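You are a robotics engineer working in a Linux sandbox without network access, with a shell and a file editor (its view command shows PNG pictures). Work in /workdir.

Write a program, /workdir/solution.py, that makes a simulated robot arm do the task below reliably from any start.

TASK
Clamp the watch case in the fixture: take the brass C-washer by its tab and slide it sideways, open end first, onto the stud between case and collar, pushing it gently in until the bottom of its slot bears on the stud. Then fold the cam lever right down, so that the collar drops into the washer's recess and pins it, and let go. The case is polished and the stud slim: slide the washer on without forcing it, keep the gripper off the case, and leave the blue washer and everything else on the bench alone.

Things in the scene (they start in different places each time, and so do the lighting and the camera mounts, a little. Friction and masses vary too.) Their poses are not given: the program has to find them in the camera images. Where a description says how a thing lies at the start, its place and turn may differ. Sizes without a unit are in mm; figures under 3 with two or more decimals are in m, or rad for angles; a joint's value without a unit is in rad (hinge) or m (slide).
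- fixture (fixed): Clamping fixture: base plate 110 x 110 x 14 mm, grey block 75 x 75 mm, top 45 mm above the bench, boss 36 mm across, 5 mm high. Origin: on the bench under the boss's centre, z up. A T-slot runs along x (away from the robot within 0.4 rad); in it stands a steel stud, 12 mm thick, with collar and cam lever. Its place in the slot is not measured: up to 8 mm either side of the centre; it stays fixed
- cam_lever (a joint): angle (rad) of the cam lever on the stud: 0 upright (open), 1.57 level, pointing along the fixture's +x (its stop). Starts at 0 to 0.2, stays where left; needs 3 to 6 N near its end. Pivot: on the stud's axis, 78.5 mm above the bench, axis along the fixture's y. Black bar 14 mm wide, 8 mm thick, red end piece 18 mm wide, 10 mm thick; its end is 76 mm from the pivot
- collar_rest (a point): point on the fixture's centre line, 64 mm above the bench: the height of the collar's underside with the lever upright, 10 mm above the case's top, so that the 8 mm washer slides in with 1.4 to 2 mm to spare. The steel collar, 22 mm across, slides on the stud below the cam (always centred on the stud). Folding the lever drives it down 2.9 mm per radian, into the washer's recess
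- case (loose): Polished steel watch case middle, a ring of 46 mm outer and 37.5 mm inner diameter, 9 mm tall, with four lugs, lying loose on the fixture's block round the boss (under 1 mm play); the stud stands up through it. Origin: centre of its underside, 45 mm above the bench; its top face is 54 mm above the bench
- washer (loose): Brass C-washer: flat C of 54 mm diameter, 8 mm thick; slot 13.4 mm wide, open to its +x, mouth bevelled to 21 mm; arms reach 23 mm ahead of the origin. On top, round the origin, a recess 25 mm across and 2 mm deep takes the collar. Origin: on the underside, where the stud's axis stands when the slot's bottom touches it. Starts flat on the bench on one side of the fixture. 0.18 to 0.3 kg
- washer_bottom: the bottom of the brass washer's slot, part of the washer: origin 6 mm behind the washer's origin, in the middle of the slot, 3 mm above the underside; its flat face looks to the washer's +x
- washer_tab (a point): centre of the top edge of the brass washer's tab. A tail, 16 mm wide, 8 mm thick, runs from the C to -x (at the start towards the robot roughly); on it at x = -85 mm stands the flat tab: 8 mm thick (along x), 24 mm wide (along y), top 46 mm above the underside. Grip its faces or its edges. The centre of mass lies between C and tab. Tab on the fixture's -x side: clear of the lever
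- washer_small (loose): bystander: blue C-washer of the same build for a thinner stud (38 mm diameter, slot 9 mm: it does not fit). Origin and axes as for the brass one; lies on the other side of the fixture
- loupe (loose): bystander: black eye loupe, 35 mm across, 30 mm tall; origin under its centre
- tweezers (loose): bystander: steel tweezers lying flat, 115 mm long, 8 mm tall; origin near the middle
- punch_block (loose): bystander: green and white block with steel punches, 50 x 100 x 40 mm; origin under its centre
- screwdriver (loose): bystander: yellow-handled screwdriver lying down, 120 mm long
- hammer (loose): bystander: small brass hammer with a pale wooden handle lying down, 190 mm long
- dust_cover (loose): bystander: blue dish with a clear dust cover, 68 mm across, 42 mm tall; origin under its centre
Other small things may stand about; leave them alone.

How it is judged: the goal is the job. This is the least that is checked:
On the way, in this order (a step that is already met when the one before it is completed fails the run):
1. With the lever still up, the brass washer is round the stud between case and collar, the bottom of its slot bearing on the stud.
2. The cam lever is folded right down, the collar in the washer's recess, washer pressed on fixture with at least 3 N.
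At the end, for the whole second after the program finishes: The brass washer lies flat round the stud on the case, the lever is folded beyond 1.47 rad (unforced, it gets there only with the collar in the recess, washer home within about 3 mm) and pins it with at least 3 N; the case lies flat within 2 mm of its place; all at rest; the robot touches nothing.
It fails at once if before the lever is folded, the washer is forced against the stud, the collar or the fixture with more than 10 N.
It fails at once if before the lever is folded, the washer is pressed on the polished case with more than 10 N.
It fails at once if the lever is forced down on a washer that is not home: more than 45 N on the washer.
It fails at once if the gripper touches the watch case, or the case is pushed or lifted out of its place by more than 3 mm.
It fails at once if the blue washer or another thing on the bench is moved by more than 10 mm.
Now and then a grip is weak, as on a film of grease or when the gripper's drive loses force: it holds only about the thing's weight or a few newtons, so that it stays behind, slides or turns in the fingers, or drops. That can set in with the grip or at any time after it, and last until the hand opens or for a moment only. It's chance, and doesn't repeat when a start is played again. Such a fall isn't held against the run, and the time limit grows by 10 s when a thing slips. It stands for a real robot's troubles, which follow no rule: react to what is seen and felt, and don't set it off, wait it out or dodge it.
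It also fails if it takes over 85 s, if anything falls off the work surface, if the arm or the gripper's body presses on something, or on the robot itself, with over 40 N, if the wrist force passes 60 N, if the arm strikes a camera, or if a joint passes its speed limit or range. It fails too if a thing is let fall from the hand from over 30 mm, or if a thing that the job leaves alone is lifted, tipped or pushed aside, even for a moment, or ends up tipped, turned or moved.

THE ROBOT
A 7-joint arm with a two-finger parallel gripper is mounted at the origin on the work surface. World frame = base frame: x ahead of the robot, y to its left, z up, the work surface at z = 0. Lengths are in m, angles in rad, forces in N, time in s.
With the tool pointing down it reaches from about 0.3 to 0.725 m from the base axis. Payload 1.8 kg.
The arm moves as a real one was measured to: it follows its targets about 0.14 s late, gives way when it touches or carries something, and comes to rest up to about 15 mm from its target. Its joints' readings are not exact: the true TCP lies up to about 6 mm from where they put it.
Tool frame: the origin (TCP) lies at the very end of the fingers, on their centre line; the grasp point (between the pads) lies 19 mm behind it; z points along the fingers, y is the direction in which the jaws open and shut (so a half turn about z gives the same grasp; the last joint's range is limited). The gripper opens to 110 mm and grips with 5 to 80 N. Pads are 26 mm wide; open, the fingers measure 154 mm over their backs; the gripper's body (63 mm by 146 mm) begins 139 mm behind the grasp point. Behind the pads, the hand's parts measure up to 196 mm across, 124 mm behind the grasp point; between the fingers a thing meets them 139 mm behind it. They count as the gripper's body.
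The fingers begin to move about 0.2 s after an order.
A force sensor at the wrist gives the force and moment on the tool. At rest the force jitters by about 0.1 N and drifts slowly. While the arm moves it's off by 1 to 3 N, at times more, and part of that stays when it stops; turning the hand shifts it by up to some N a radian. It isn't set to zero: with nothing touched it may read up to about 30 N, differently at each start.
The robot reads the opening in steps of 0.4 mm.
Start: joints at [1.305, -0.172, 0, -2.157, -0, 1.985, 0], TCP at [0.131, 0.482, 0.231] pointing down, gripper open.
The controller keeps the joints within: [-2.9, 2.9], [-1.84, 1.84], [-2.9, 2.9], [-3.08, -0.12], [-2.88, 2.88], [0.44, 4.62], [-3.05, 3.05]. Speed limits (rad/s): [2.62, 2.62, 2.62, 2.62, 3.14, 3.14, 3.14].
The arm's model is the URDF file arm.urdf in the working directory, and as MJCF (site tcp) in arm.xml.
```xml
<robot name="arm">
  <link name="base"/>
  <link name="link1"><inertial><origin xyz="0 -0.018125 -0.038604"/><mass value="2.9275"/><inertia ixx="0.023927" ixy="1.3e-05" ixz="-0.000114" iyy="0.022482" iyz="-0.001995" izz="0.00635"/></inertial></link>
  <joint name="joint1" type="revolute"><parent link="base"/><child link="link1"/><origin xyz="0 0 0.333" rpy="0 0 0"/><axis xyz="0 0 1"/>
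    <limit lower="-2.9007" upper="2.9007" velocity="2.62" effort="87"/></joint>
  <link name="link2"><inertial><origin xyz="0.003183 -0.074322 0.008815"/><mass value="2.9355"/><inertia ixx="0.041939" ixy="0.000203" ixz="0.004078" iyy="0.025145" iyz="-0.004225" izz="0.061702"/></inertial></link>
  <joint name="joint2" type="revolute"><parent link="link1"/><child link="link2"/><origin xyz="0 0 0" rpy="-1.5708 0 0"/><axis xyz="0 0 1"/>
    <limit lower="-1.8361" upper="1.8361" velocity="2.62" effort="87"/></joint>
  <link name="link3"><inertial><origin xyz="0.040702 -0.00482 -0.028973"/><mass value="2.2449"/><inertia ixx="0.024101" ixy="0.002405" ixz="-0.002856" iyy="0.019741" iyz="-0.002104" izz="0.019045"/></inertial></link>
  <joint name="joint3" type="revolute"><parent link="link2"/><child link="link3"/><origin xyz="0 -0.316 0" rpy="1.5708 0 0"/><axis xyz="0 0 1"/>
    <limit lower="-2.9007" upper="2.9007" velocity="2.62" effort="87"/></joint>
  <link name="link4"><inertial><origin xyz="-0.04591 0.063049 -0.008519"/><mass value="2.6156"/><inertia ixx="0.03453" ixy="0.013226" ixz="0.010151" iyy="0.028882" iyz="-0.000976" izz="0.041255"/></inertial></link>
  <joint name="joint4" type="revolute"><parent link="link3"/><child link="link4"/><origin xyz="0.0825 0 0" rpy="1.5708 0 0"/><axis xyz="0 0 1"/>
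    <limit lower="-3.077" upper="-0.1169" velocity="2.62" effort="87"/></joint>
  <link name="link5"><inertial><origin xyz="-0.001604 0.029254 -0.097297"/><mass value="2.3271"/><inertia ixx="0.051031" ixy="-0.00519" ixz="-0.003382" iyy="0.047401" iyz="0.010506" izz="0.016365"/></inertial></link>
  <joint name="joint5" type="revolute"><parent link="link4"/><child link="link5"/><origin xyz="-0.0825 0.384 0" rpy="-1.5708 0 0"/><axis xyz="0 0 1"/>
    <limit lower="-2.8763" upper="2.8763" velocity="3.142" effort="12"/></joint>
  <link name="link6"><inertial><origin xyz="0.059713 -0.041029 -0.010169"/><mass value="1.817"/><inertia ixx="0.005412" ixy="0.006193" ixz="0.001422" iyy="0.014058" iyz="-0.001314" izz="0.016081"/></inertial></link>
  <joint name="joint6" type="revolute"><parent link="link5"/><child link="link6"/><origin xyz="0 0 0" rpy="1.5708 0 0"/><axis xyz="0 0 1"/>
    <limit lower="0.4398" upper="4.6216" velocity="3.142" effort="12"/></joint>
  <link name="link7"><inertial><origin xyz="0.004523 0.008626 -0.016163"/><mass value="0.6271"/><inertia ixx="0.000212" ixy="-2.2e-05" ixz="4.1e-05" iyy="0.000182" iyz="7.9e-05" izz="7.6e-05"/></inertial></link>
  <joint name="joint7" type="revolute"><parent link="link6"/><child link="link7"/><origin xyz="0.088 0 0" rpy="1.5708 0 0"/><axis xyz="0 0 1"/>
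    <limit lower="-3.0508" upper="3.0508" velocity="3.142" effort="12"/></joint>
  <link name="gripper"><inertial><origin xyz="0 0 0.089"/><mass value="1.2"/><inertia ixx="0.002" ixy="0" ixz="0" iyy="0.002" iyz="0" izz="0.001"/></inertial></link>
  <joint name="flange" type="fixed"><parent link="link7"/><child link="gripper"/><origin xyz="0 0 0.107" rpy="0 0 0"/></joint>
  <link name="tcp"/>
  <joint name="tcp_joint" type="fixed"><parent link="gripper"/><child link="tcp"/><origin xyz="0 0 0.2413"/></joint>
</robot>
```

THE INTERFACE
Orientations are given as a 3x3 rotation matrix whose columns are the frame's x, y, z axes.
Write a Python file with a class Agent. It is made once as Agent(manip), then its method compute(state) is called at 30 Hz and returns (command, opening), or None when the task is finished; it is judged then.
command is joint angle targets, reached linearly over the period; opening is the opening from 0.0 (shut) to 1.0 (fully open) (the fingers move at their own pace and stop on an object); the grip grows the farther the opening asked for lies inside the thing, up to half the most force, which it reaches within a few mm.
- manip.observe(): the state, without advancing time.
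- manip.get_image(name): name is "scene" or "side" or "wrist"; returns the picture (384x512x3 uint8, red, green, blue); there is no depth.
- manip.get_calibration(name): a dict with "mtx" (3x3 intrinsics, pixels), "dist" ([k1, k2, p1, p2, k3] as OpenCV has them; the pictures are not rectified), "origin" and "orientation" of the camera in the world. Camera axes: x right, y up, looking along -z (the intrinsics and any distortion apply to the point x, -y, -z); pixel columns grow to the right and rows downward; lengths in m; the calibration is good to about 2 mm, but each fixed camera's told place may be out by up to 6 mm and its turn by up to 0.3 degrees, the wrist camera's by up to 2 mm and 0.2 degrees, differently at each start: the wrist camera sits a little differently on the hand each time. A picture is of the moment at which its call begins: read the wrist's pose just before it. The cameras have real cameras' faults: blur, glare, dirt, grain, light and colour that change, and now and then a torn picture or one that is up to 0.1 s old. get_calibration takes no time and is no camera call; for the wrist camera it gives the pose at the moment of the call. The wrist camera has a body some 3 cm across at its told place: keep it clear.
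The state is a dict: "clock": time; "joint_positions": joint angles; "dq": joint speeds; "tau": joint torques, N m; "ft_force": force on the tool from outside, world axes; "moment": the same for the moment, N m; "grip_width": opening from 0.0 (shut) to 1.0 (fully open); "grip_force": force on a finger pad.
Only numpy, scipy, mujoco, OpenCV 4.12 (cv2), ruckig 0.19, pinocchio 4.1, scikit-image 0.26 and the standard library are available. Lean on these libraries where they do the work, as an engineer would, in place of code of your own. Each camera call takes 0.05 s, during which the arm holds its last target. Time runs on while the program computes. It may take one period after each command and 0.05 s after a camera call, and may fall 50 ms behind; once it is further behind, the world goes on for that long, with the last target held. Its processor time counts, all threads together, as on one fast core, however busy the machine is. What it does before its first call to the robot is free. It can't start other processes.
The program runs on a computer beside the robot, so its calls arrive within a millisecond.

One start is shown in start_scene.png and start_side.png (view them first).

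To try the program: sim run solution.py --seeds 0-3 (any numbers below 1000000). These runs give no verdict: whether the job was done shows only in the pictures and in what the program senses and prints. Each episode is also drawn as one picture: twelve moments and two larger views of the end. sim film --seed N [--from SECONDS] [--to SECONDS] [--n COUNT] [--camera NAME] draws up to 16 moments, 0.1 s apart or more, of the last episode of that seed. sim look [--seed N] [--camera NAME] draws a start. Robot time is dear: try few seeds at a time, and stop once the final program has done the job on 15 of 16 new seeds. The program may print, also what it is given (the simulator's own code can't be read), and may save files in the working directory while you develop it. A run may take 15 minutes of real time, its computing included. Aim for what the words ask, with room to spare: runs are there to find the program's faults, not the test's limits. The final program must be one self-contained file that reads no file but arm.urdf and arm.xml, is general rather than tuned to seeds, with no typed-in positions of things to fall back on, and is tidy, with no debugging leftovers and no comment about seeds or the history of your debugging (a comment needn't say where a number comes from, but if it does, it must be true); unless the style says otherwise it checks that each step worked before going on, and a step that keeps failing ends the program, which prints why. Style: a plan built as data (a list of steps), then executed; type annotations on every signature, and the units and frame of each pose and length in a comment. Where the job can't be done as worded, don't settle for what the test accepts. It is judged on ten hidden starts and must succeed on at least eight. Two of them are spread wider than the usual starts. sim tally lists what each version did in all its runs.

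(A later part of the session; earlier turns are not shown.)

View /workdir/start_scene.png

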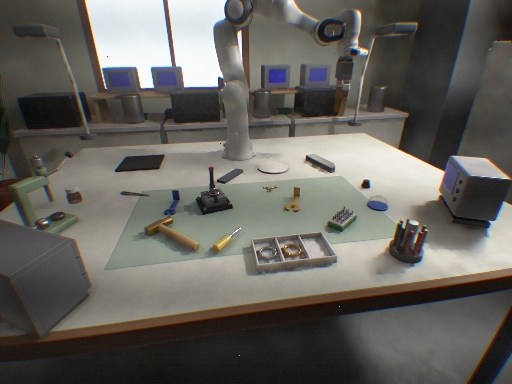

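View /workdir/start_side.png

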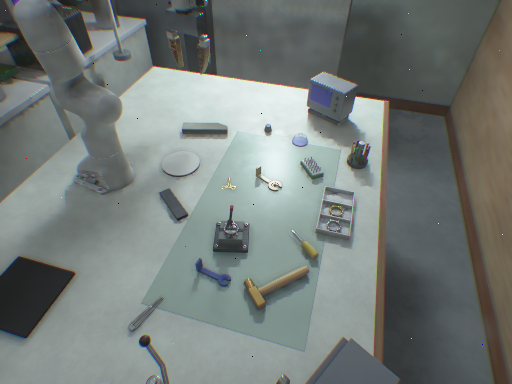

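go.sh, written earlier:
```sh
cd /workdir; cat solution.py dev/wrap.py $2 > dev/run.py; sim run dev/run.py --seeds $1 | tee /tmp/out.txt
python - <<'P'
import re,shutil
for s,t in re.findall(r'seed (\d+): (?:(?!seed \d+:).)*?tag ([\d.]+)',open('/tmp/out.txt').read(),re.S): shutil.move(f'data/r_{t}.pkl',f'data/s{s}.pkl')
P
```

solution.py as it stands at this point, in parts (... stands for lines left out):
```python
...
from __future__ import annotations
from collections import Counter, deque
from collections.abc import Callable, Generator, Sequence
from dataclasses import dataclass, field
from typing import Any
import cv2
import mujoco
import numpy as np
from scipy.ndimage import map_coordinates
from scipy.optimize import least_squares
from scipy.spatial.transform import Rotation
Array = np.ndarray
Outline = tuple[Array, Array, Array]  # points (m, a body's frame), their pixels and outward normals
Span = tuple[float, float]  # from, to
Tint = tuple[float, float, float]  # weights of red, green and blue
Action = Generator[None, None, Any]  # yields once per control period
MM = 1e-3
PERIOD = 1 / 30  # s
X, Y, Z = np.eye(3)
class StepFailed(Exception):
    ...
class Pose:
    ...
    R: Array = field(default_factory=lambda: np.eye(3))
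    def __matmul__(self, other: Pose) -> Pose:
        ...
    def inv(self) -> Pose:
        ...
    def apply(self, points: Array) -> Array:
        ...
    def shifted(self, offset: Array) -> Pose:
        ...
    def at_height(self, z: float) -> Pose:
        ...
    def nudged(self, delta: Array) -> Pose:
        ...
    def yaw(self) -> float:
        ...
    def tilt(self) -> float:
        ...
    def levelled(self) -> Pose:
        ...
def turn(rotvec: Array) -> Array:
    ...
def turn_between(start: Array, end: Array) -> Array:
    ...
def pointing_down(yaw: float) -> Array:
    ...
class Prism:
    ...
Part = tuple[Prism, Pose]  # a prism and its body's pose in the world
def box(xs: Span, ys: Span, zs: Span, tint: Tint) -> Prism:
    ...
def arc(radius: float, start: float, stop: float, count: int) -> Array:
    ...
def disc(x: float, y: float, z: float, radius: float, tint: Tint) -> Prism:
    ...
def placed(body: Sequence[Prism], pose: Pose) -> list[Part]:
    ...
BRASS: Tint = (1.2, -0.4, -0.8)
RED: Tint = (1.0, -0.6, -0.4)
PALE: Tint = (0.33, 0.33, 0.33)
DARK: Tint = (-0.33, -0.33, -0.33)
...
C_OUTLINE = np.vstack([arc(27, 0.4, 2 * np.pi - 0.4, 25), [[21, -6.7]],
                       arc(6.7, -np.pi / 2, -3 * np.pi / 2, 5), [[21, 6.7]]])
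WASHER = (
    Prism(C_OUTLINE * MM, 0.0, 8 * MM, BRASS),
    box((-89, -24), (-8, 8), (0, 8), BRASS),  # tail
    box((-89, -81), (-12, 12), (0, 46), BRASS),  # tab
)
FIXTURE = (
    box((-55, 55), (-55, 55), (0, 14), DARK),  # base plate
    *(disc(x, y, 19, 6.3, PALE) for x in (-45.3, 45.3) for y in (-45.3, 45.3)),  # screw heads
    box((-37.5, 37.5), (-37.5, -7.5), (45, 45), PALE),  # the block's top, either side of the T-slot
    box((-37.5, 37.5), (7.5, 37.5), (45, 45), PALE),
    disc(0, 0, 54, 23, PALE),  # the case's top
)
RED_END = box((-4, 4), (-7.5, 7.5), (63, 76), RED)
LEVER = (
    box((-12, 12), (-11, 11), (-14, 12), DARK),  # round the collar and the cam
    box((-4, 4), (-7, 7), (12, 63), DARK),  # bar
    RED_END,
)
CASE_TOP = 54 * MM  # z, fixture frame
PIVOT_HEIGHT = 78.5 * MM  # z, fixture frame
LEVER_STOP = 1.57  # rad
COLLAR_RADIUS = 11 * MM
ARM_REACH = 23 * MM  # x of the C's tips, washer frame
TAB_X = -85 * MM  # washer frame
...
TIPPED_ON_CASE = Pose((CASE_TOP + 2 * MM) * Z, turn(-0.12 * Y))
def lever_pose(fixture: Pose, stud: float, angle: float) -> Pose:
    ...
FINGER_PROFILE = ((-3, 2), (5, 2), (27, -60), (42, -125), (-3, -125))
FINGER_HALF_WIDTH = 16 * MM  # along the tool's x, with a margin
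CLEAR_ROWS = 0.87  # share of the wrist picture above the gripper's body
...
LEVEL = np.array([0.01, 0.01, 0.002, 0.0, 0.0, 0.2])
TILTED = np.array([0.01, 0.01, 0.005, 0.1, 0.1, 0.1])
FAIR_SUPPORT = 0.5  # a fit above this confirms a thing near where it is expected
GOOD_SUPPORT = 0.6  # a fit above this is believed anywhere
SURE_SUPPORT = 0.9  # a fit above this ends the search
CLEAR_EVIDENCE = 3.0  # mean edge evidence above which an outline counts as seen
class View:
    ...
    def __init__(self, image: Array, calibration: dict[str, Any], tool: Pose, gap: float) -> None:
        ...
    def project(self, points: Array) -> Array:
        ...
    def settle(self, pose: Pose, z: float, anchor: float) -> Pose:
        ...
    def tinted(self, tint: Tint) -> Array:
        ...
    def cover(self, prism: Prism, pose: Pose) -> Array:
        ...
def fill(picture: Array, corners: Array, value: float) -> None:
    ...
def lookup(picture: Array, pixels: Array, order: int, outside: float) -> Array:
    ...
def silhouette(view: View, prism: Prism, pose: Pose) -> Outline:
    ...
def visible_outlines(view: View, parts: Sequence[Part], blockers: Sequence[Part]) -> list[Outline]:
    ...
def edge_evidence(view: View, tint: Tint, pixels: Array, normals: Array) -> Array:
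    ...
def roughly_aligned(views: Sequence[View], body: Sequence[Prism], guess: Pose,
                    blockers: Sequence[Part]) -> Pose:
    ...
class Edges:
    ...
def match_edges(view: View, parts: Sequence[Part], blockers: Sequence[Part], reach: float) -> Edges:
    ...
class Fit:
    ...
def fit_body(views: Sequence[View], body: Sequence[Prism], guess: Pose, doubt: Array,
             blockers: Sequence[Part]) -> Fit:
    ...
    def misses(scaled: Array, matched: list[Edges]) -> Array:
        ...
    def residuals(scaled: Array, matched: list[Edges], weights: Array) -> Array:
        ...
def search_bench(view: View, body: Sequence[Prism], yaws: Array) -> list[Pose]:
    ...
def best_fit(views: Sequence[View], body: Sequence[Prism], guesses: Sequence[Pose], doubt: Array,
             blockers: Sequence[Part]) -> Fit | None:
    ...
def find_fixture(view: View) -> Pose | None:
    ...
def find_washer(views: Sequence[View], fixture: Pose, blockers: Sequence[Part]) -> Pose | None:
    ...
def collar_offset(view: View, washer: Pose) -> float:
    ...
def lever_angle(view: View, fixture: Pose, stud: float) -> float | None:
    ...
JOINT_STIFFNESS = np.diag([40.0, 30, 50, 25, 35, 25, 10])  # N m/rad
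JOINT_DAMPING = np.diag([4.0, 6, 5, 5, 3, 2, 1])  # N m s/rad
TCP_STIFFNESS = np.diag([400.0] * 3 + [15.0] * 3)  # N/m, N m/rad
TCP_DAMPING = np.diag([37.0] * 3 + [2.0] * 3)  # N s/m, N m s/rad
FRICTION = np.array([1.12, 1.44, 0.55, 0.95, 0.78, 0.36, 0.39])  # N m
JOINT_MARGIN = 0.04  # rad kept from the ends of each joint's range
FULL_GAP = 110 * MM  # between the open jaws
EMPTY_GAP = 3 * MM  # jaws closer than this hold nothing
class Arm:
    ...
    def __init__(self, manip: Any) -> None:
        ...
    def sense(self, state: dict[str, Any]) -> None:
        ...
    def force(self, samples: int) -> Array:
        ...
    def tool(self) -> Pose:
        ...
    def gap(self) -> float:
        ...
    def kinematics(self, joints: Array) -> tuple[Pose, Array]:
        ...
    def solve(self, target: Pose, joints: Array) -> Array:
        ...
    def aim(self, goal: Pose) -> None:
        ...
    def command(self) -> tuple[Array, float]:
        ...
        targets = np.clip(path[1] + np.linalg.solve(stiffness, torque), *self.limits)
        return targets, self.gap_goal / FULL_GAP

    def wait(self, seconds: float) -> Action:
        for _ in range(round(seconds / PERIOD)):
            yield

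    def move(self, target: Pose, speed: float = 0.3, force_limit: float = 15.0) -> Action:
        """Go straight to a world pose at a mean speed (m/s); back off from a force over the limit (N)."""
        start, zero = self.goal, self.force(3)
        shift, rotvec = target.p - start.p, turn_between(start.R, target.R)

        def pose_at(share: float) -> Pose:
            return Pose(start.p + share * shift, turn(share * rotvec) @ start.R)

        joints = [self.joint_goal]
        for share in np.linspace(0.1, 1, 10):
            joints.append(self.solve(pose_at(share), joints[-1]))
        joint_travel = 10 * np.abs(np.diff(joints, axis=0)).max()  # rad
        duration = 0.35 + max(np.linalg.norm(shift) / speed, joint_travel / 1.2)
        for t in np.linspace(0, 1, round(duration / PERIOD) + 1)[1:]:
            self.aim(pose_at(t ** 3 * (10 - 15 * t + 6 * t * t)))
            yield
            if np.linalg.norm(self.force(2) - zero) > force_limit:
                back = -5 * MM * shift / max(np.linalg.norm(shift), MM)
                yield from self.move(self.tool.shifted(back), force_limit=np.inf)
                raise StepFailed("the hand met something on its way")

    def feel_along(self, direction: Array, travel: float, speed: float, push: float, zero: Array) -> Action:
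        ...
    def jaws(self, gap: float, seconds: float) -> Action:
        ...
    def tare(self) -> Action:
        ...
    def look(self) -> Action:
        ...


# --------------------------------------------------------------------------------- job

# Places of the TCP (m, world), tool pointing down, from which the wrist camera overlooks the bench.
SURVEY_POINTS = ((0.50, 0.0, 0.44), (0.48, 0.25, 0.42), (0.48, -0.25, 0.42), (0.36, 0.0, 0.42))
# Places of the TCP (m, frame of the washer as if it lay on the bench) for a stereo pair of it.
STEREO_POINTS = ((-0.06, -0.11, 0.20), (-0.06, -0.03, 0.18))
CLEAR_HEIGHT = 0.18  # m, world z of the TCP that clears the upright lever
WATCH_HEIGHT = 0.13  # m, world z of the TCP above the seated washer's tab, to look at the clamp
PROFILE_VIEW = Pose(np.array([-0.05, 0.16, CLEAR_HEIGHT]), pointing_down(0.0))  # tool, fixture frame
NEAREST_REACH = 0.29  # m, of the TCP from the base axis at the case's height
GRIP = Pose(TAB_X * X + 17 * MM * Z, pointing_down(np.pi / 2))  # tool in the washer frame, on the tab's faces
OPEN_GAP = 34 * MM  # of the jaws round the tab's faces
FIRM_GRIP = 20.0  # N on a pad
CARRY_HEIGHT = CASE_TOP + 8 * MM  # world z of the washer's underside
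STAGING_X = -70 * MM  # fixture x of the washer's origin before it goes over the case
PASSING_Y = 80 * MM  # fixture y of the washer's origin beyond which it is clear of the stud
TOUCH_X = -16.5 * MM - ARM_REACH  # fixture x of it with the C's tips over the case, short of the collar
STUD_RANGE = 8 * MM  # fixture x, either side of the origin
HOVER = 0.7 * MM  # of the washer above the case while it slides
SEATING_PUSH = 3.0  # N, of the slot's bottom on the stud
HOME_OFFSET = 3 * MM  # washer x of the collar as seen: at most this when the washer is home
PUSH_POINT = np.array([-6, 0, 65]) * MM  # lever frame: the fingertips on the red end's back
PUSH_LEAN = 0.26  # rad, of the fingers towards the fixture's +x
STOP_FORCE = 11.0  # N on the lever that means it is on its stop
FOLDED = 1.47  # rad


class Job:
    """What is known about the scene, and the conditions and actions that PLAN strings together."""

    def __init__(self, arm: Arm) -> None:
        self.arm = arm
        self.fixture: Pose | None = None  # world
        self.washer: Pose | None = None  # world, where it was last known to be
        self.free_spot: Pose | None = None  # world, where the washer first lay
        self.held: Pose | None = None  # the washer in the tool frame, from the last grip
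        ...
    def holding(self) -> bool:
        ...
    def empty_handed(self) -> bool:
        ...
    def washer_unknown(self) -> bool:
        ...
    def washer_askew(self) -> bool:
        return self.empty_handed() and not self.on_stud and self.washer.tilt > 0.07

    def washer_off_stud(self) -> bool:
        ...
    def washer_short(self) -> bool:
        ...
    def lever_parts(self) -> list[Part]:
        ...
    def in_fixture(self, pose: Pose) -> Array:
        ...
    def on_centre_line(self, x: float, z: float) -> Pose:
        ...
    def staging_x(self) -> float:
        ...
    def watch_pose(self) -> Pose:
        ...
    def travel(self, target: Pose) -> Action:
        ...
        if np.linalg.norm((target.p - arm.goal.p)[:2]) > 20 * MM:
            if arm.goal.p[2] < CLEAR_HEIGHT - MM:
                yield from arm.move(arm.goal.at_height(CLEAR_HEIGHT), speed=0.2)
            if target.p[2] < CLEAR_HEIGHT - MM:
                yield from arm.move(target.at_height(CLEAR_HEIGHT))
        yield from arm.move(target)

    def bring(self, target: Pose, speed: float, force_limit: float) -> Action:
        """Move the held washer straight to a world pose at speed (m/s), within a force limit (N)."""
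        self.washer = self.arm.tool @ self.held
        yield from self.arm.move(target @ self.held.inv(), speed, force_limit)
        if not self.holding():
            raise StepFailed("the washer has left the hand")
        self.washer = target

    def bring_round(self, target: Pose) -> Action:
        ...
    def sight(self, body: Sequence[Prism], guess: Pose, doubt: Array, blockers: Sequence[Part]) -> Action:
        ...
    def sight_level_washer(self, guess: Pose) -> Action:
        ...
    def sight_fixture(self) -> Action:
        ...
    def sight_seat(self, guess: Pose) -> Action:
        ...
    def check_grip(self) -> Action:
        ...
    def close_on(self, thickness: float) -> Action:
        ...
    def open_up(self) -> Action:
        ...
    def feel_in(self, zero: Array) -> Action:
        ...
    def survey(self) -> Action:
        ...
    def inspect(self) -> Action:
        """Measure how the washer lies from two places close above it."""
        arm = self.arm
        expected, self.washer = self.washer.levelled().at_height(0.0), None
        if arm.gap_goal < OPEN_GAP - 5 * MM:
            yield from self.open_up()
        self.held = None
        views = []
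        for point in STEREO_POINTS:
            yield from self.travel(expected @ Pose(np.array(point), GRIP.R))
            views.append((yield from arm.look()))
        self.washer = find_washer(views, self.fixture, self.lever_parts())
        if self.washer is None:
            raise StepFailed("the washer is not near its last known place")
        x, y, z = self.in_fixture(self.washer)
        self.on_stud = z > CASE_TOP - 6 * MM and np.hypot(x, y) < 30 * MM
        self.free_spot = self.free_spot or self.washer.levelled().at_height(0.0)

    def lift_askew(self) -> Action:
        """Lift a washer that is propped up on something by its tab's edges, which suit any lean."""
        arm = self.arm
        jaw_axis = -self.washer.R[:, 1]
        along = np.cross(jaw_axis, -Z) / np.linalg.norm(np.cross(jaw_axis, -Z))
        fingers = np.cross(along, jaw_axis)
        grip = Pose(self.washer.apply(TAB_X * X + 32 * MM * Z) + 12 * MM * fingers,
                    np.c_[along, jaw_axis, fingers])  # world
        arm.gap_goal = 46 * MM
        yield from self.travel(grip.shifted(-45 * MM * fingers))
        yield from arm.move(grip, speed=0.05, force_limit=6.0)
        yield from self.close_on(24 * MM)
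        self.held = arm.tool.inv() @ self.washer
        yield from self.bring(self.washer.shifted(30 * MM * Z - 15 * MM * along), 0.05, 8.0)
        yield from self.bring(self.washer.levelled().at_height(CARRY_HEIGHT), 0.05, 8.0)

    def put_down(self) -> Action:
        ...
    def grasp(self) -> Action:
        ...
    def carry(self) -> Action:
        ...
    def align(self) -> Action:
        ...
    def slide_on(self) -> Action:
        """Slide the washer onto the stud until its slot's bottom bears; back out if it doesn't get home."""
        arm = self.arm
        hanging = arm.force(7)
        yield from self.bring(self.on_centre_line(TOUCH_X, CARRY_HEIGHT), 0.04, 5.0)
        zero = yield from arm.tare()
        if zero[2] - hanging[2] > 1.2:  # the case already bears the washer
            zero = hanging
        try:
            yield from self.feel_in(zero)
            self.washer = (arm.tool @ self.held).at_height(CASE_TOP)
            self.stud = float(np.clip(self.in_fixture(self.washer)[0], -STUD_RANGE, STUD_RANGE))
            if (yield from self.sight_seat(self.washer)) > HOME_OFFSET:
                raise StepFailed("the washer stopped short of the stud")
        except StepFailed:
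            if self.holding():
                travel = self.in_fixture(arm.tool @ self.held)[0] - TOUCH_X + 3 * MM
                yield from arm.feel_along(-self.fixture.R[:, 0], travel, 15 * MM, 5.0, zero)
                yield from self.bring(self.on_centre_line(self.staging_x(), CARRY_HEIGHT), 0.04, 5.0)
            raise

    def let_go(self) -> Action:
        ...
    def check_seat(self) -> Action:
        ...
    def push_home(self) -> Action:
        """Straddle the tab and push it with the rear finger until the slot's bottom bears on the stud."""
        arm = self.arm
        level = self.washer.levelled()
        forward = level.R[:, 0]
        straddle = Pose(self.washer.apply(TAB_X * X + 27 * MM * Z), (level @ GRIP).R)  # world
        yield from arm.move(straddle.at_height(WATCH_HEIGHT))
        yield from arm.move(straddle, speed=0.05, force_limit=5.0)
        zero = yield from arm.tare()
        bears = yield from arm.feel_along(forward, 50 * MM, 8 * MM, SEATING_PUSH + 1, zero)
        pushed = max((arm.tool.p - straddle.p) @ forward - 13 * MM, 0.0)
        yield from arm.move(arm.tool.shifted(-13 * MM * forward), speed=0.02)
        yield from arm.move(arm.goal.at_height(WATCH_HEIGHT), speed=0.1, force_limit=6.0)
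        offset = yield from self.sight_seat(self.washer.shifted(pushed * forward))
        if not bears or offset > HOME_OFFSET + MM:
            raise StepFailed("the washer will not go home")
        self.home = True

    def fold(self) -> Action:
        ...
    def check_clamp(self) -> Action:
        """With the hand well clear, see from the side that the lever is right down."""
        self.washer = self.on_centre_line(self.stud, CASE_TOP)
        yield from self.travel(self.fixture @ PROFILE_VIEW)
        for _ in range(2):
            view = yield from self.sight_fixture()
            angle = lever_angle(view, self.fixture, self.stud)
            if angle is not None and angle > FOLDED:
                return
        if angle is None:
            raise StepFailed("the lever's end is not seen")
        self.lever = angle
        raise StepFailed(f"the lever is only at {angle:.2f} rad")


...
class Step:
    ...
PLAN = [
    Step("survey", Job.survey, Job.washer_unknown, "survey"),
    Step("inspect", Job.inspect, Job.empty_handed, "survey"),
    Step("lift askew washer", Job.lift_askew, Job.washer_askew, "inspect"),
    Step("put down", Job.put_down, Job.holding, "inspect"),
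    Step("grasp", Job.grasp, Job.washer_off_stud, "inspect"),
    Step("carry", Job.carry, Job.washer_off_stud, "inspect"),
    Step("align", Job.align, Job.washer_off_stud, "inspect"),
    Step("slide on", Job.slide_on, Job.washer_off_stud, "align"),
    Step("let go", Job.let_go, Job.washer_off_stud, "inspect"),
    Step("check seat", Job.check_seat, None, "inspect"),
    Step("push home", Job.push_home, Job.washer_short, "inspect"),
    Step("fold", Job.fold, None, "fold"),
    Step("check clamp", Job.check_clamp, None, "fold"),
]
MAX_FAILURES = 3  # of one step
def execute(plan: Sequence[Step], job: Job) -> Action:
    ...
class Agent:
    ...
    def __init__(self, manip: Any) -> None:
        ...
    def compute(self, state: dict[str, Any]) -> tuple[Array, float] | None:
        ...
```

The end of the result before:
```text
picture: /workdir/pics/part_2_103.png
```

```bash
cd /workdir; python dev/show.py 106 10 26 | sed -n '/carry/,/fold/p'; python dev/show.py 103 >/tmp/o; grep -n 'fit' /tmp/o | cut -c1-60;  python dev/show.py 106 10 26 >/dev/null
```

View /tmp/z.png

View /workdir/pics/part_2_103.png

```text
 12.0 carry stud 0.0 gap 5.9
 13.3   fit 5 W 0.87 [ 487.  -321.3   62. ] d [-0.5  0.4  0.9] rpy [  0.    0.  -38.7]
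 14.6 align stud 0.0 gap 5.9
 14.9   fit 6 W 0.91 [ 602.7 -121.2   67. ] d [-0.6  1.6  4.5] rpy [-0.  -0.1 -1.6]
 15.2   fit 7 F 0.77 [ 677.5 -133.8   -1. ] d [ 4.5 -8.1 -1. ] rpy [ 0.   0.  -2.3]
 15.2 slide on stud 0.0 gap 5.9
 23.5   fit 8 W 0.89 [ 668.2 -131.7   59. ] d [-1.7  1.1  5. ] rpy [ 0.   0.2 -2.2]
 23.5   collar 8 1.50
 23.5 let go stud -7.1 gap 5.5
 25.6 check seat stud -7.1 gap 32.3
 26.2   fit 9 W 0.73 [ 667.6 -131.5   60.5] d [-1.4  1.7  4.7] rpy [-1.7 -7.6 -3.1]
 26.2   collar 9 2.50
 26.2 fold stud -7.1 gap 32.3
2:  2.8   fit 0 F 0.88 [513.8  80.   -2.6] d [ 1.3  1.7 -2.6
3:  2.8   fit 0 F 0.88 [513.8  80.   -2.6] d [ 1.9 38.9 -2.6
4:  2.8   fit 0 W 0.97 [463.2 346.6  -0.2] d [-0.8  2.3 -0.2
6:  6.7   fit 2 W 0.83 [464.9 341.3   3.2] d [-0.4 -0.6  3.2
7:  6.7   fit 2 W 0.83 [465.  341.3   3.3] d [ -2.8   1.1 -1
8:  6.7   fit 2 W 0.83 [465.  341.3   3.3] d [-14.8   2.7 -3
10:  9.2   fit 3 W 0.89 [464.9 339.1   1.6] d [-1.  -1.9  1.
11: 11.8   fit 4 W 0.96 [466.3 339.5   1.9] d [1.1 0.1 1.9] 
13: 13.1   fit 5 W 0.96 [467.1 339.5  60. ] d [ 0.5 -0.1 -0.
15: 15.5   fit 6 W 0.84 [445.2  61.   67.1] d [-0.3  0.7  5.
16: 15.8   fit 7 F 0.61 [520.   71.6  -2.5] d [ 3.5 -9.3 -2.
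18: 25.7   fit 8 W 0.81 [512.2  72.   58.7] d [-2.1  1.5  4.
22: 28.5   fit 9 W 0.68 [512.2  71.6  58.2] d [-1.1  1.   2.
26: 38.7   fit 10 F 0.93 [510.9  74.2  -3.3] d [-6.7  4.1 -3
```

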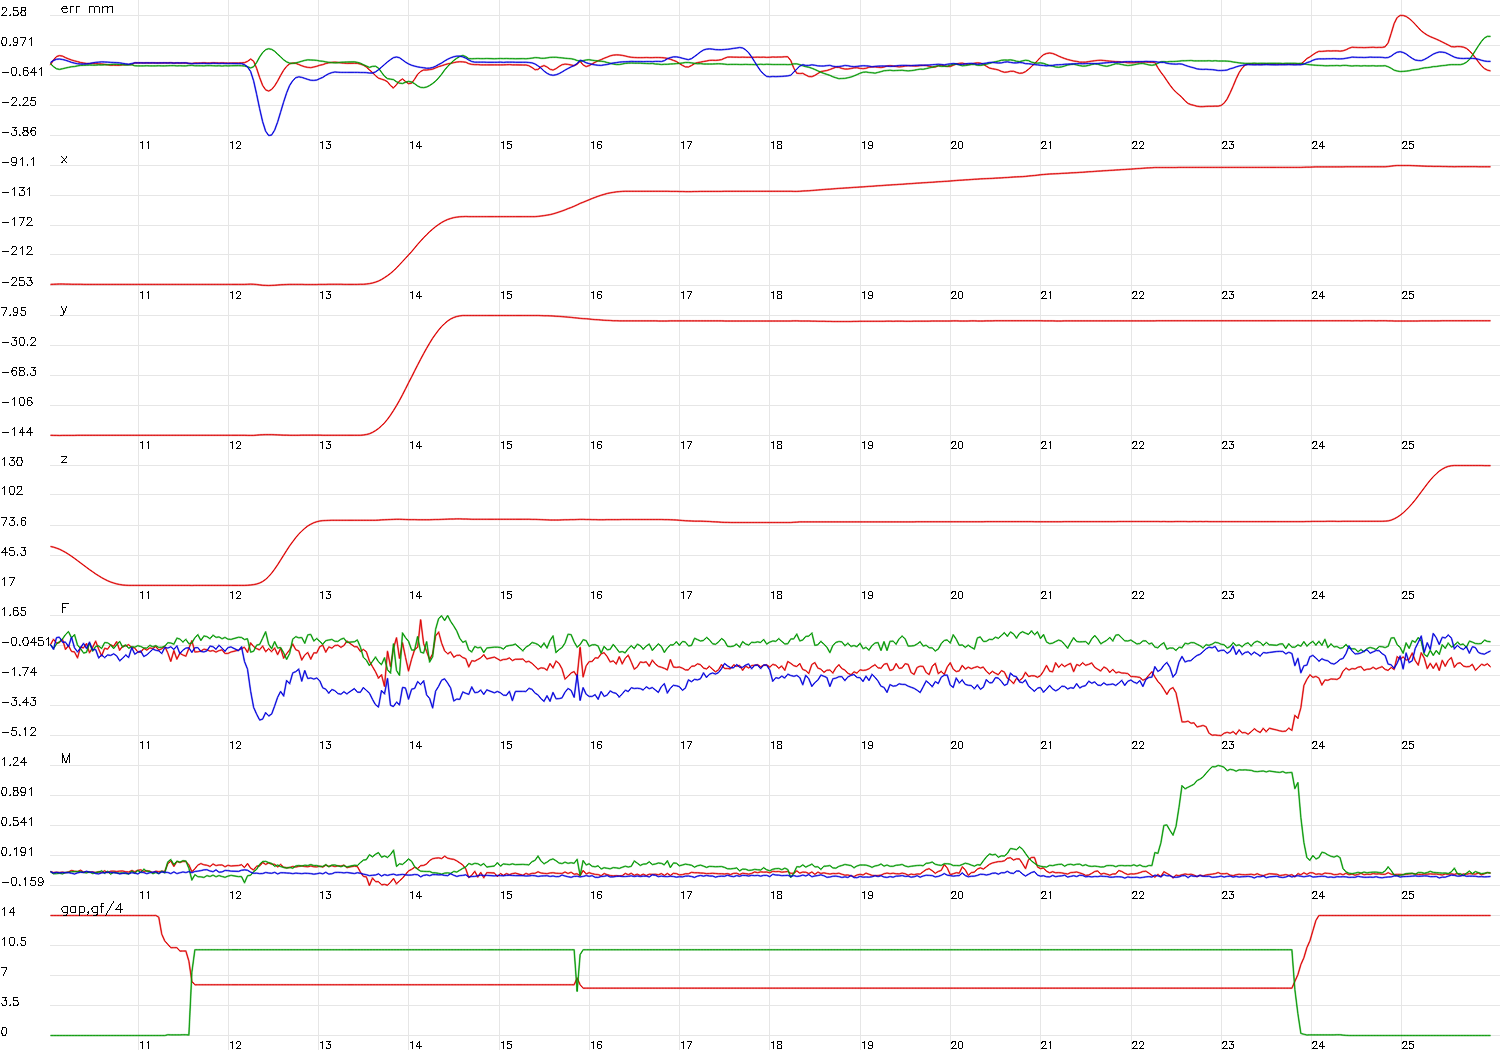

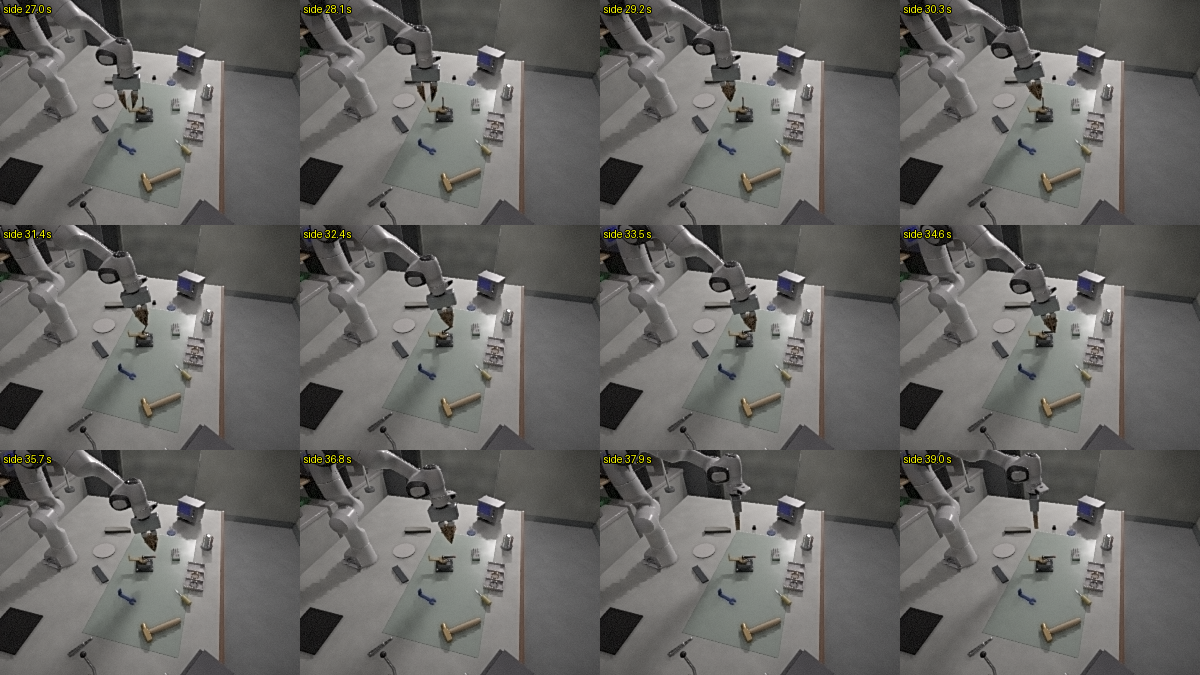

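```bash
cd /workdir; python - <<'E'
s=open('solution.py').read()
def rep(a,b):
    global s
    assert s.count(a)==1,(a,s.count(a)); s=s.replace(a,b)
rep('''force_limit: float = 15.0) -> Action:
        """Go straight to a world pose at a mean speed (m/s); back off from a force over the limit (N)."""''','''force_limit: float = 15.0, min_grip: float = 0.0) -> Action:
        """Go straight to a world pose at a mean speed (m/s).

        Backs off and fails if the wrist force changes by more than force_limit (N)
        or the force on a pad falls below min_grip (N).
        """''')
rep('''            if np.linalg.norm(self.force(2) - zero) > force_limit:
''','''            weak = self.state["grip_force"] < min_grip
            if weak or np.linalg.norm(self.force(2) - zero) > force_limit:
''')
rep('raise StepFailed("the hand met something on its way")','raise StepFailed("the grip has gone weak" if weak else "the hand met something on its way")')
rep('''force_limit: float) -> Action:
        """Move the held washer straight to a world pose at speed (m/s), within a force limit (N)."""''','''force_limit: float, min_grip: float = 0.0) -> Action:
        """Move the held washer straight to a world pose; speed (m/s) and limits (N) as for Arm.move."""''')
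rep("self.held.inv(), speed, force_limit)","self.held.inv(), speed, force_limit, min_grip)")
rep("self.on_centre_line(TOUCH_X, CARRY_HEIGHT), 0.04, 5.0)","self.on_centre_line(TOUCH_X, CARRY_HEIGHT), 0.028, 4.0, FIRM_GRIP)")
rep("FIRM_GRIP = 20.0","FIRM_GRIP = 30.0")
rep("HOME_OFFSET = 3 * MM  # washer x of the collar as seen: at most this when the washer is home\n","HOME_OFFSET = 3 * MM  # washer x of the collar as seen: at most this when the washer is home\nFELT_HOME_OFFSET = 4.5 * MM  # the same when the stud has been felt as well\n")
rep("(yield from self.sight_seat(self.washer)) > HOME_OFFSET:","(yield from self.sight_seat(self.washer)) > FELT_HOME_OFFSET:")
rep("offset > HOME_OFFSET + MM","offset > FELT_HOME_OFFSET")
rep("((-0.06, -0.11, 0.20), (-0.06, -0.03, 0.18))","((-0.08, -0.085, 0.18), (-0.08, -0.01, 0.18))")
rep("PROFILE_VIEW = Pose(np.array([-0.05, 0.16, CLEAR_HEIGHT]), pointing_down(0.0))  # tool, fixture frame\n",
    "# Places of the TCP (m, fixture frame), one on each side, from which the camera sees the lever in profile.\nPROFILE_POINTS = ((-0.07, 0.16, CLEAR_HEIGHT), (-0.07, -0.12, CLEAR_HEIGHT))\n")
rep("        yield from self.travel(self.fixture @ PROFILE_VIEW)\n","        point = PROFILE_POINTS[0] if self.fixture.p[1] < 0 else PROFILE_POINTS[1]\n        yield from self.travel(self.fixture @ Pose(np.array(point), pointing_down(0.0)))\n")
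open('solution.py','w').write(s)
E
cat > dev/reach.py <<'E'
import sys; sys.path.insert(0,'.')
from solution import *
class M:
    def observe(s): return dict(joint_positions=np.array([1.305,-.172,0,-2.157,0,1.985,0]),ft_force=np.zeros(3),grip_width=.05,grip_force=40)
rg=np.random.default_rng(0); bad=Counter(); ex={}; N=150; peak=0
for i in range(N):
    a=Arm(M()); j=Job(a)
    F=j.fixture=Pose(np.array([rg.uniform(.43,.73),rg.uniform(-.2,.2),0]),turn(rg.uniform(-.6,.6)*Z))
    while True:
        W=Pose(np.array([rg.uniform(.42,.72),rg.uniform(-.47,.47),0]),turn(rg.uniform(-.9,.9)*Z)); r=np.linalg.norm((W@GRIP).p[:2])
        if .3<r<.725 and abs(W.p[1]-F.p[1])>.12: break
    hand=F.R@turn(-PUSH_LEAN*Y)@GRIP.R
    seq=[('sv',Pose(np.array(SURVEY_POINTS[0]),pointing_down(0)))]+[('stereo',W@Pose(np.array(p),GRIP.R)) for p in STEREO_POINTS]+[('grip',W@GRIP),('lift',(W@GRIP).shifted(.062*Z)),
      ('stage',j.on_centre_line(j.staging_x(),.062)@GRIP),('touch',j.on_centre_line(TOUCH_X,.05)@GRIP),('watch',j.on_centre_line(0,.11)@GRIP)]+[('fold',Pose(lever_pose(F,.008,t).apply(PUSH_POINT),hand)) for t in (-.2,.8,1.7)]
    seq+=[('up',seq[-1][1].at_height(CLEAR_HEIGHT)),('prof',F@Pose(np.array(PROFILE_POINTS[int(F.p[1]>=0)]),pointing_down(0)))]
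    for n,p in seq:
        try:
            q=a.joint_goal
            for _ in a.move(p): peak=max(peak,np.max(np.abs(a.joint_goal-q)*30/np.array([2.62]*4+[3.14]*3))); q=a.joint_goal
        except StepFailed: bad[n]+=1; ex.setdefault(n,[]).append(np.round([*F.p[:2],F.yaw,*W.p[:2],W.yaw],2).tolist()); break
print(bad,peak); [print(k,v) for k,v in ex.items()]
E
python dev/reach.py
```

```text
Counter({'stereo': 5}) 0.6226655619758069
stereo [[0.6, -0.12, 0.03, 0.58, -0.39, 0.87], [0.66, 0.17, -0.45, 0.44, -0.4, 0.66], [0.47, 0.14, -0.29, 0.67, -0.34, 0.45], [0.43, -0.16, -0.41, 0.53, -0.46, 0.77], [0.64, 0.07, 0.32, 0.44, -0.37, 0.64]]
```

```bash
cd /workdir; cat > /tmp/t.py <<'E'
import sys; sys.path.insert(0,'.')
from solution import *
np.set_printoptions(precision=2,suppress=True)
class M:
    def observe(s): return dict(joint_positions=np.array([0,.3,0,-2.157,0,2.4,-1.5]),ft_force=np.zeros(3),grip_width=.05,grip_force=40)
a=Arm(M())
for r,z in ((.45,.017),(.6,.017),(.72,.017),(.6,.18),(.74,.18)):
    q=a.joint_goal.copy()
    for q3 in (0,.25,.5,.75,1.):
        q=q.copy(); q[2]=q3; q=a.solve(Pose(np.array([r,0,z]),pointing_down(1.57)),q); print(r,z,q)
E
python /tmp/t.py
```

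```text
0.45 0.017 [-0.    0.02 -0.   -2.56 -0.    2.58 -1.57]
0.45 0.017 [-0.25  0.02  0.25 -2.56 -0.01  2.58 -1.56]
0.45 0.017 [-0.5   0.02  0.5  -2.56 -0.02  2.58 -1.56]
0.45 0.017 [-0.75  0.03  0.75 -2.56 -0.03  2.58 -1.55]
0.45 0.017 [-1.01  0.04  1.   -2.56 -0.06  2.58 -1.53]
0.6 0.017 [-0.    0.38 -0.   -2.03 -0.    2.41 -1.57]
0.6 0.017 [-0.24  0.39  0.25 -2.03 -0.14  2.4  -1.48]
0.6 0.017 [-0.48  0.43  0.5  -2.02 -0.3   2.38 -1.37]
0.6 0.017 [-0.71  0.51  0.75 -2.01 -0.48  2.34 -1.25]
0.6 0.017 [-0.93  0.66  1.   -1.99 -0.72  2.24 -1.11]
0.72 0.017 [ 0.    0.72  0.   -1.46 -0.    2.18 -1.57]
0.72 0.017 [-0.19  0.73  0.25 -1.46 -0.2   2.17 -1.46]
0.72 0.017 [-0.38  0.79  0.5  -1.45 -0.41  2.13 -1.35]
0.72 0.017 [-0.55  0.88  0.75 -1.43 -0.64  2.06 -1.25]
0.72 0.017 [-0.69  1.02  1.   -1.41 -0.88  1.95 -1.15]
0.6 0.18 [-0.    0.16  0.   -1.88 -0.    2.05 -1.57]
0.6 0.18 [-0.24  0.17  0.25 -1.88 -0.05  2.05 -1.54]
0.6 0.18 [-0.47  0.19  0.5  -1.88 -0.1   2.04 -1.5 ]
0.6 0.18 [-0.7   0.22  0.75 -1.88 -0.17  2.04 -1.46]
0.6 0.18 [-0.92  0.29  1.   -1.88 -0.27  2.02 -1.39]
0.74 0.18 [ 0.    0.66  0.   -1.13 -0.    1.79 -1.57]
0.74 0.18 [-0.16  0.67  0.25 -1.13 -0.16  1.78 -1.5 ]
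0.74 0.18 [-0.31  0.71  0.5  -1.12 -0.33  1.76 -1.43]
0.74 0.18 [-0.45  0.78  0.75 -1.11 -0.51  1.72 -1.35]
0.74 0.18 [-0.56  0.89  1.   -1.09 -0.71  1.65 -1.28]
```

```bash
cd /workdir; python - <<'E'
s=open('solution.py').read()
def rep(a,b):
    global s
    assert s.count(a)==1,(a,s.count(a)); s=s.replace(a,b)
rep("NEAREST_REACH =","FARTHEST_VIEW = 0.74  # m, of the TCP from the base axis at CLEAR_HEIGHT\nNEAREST_REACH =")
rep("OPEN_GAP = 34","MAX_TWIST = 1.35  # rad, of the washer anticlockwise from radial: joint 7 can't reach GRIP much beyond\nMAX_TILT = 0.07  # rad, of a washer that counts as lying flat\nOPEN_GAP = 34")
rep('''

class Job:''','''

def twist(washer: Pose) -> float:
    """Heading (rad) of a washer at a world pose, from the line through the robot's base and its tab."""
    tab = washer.apply(TAB_X * X)
    return Pose(tab, turn(-np.arctan2(tab[1], tab[0]) * Z) @ washer.R).yaw


def laid_for_grip(washer: Pose) -> Pose:
    """A washer's world pose made flat on the bench, and turned about its middle if GRIP needs that."""
    middle = Pose(TAB_X / 2 * X)  # washer frame
    back = Pose(np.zeros(3), turn(min(MAX_TWIST - 0.12 - twist(washer), 0.0) * Z))
    return washer.levelled().at_height(0.0) @ middle @ back @ middle.inv()


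class Job:''')
rep("        return self.empty_handed() and not self.on_stud and self.washer.tilt > 0.07\n","        awkward = self.washer.tilt > MAX_TILT or twist(self.washer) > MAX_TWIST\n        return awkward and self.empty_handed() and not self.on_stud\n")
rep("expected, self.washer = self.washer.levelled().at_height(0.0), None","expected, self.washer = laid_for_grip(self.washer), None")
rep("            yield from self.travel(expected @ Pose(np.array(point), GRIP.R))\n","""            place = expected @ Pose(np.array(point), GRIP.R)  # world
            beyond = max(1 - FARTHEST_VIEW / np.linalg.norm(place.p[:2]), 0.0)
            yield from self.travel(place.shifted(-beyond * place.p * [1, 1, 0]))
""")
rep("self.free_spot or self.washer.levelled().at_height(0.0)","self.free_spot or laid_for_grip(self.washer)")
rep('"""Lift a washer that is propped up on something by its tab\'s edges, which suit any lean."""','"""Lift a washer that is propped up or turned too far by its tab\'s edges, which suit any lean."""')
open('solution.py','w').write(s)
r=open('dev/reach.py').read()
r=r.replace("+[('stereo',W@Pose(np.array(p),GRIP.R)) for p in STEREO_POINTS]+","+[('stereo',cl(laid_for_grip(W)@Pose(np.array(p),GRIP.R))) for p in STEREO_POINTS]+")
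r=r.replace("    hand=F.R","    W=laid_for_grip(W) if twist(W)>MAX_TWIST else W; cl=lambda p:p.shifted(-max(1-FARTHEST_VIEW/np.linalg.norm(p.p[:2]),0)*p.p*[1,1,0])\n    hand=F.R").replace('N=150','N=300')
open('dev/reach.py','w').write(r)
E
python dev/reach.py; printf '\nMAX_TWIST=0.9\n' > dev/inject2.py; bash dev/go.sh 6 dev/inject2.py | grep -v -e printed -e tag; python dev/show.py 6 | cut -c1-120
```

View /tmp/y.png

```text
Counter() 0.6247481202084176
seed 6: ran (55.73 s, 1.82 s of it while the program computed)
  peaks (forces smoothed over 0.04 s; joint_speed as a share of its limit): {'wrist_N': 14.21, 'joint_speed': 0.6}
    Done: the washer is home and the lever is down.
seed 6 drawn, picture: /workdir/pics/film_44_6.png
1 run
  0.0 survey stud 0.0 gap 110.0
  2.8   fit 0 F 0.91 [681.5  96.6  -0.9] d [-2.5  0.2 -0.9] rpy [ 0.  0. -6.]
  2.8   fit 0 W 0.96 [ 515.1 -336.4   -4.3] d [-2.  -2.9 -4.3] rpy [-0.7  1.6 20.9]
  2.8 inspect stud 0.0 gap 33.9
  7.8   fit 2 W 0.92 [ 522.8 -341.7    3.2] d [ 0.8 -0.   3.2] rpy [ 0.4 -0.9 21.3]
  7.8 lift askew washer stud 0.0 gap 33.9
 13.8 put down stud 0.0 gap 21.3
 21.6 grasp stud 0.0 gap 48.1
 23.6   fit 3 W 0.83 [ 525.9 -353.8    3.5] d [ 0.3 -0.1  3.5] rpy [0.  0.  5.5]
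 26.3   fit 4 W 0.99 [ 527.6 -353.7    4.3] d [0.9 0.9 4.3] rpy [0.  0.  5.4]
 26.3 carry stud 0.0 gap 5.9
 27.5   fit 5 W 0.97 [ 528.1 -353.8   62.2] d [-0.8  0.7  1.4] rpy [0.  0.  5.5]
 30.4 align stud 0.0 gap 5.9
 30.6   fit 6 W 0.94 [611.  105.1  66.4] d [-0.7  0.6  4.4] rpy [ 0.1 -0.  -5.7]
 30.9   fit 7 F 0.84 [683.2  88.6  -0.7] d [ 2.6 -7.6 -0.7] rpy [ 0.   0.  -6.4]
 30.9 slide on stud 0.0 gap 5.9
 42.0   fit 8 W 0.94 [683.3  90.7  61. ] d [-2.1  2.   7. ] rpy [-0.   0.2 -6.8]
 42.0   collar 8 0.75
 42.0 let go stud 2.3 gap 5.9
 44.1 check seat stud 2.3 gap 32.7
 44.7   fit 9 W 0.72 [682.8  91.   62.2] d [-1.8  2.3  6.5] rpy [-1.2 -4.5 -7.3]
 44.7   collar 9 1.50
 44.7 fold stud 2.3 gap 32.7
 52.4 check clamp stud 1.1 gap 0.4
 54.3   fit 10 F 0.76 [681.9  94.6  -0.6] d [-1.5  5.7 -0.6] rpy [ 0.   0.  -6.4]
 54.3   lever 10 1.565
```

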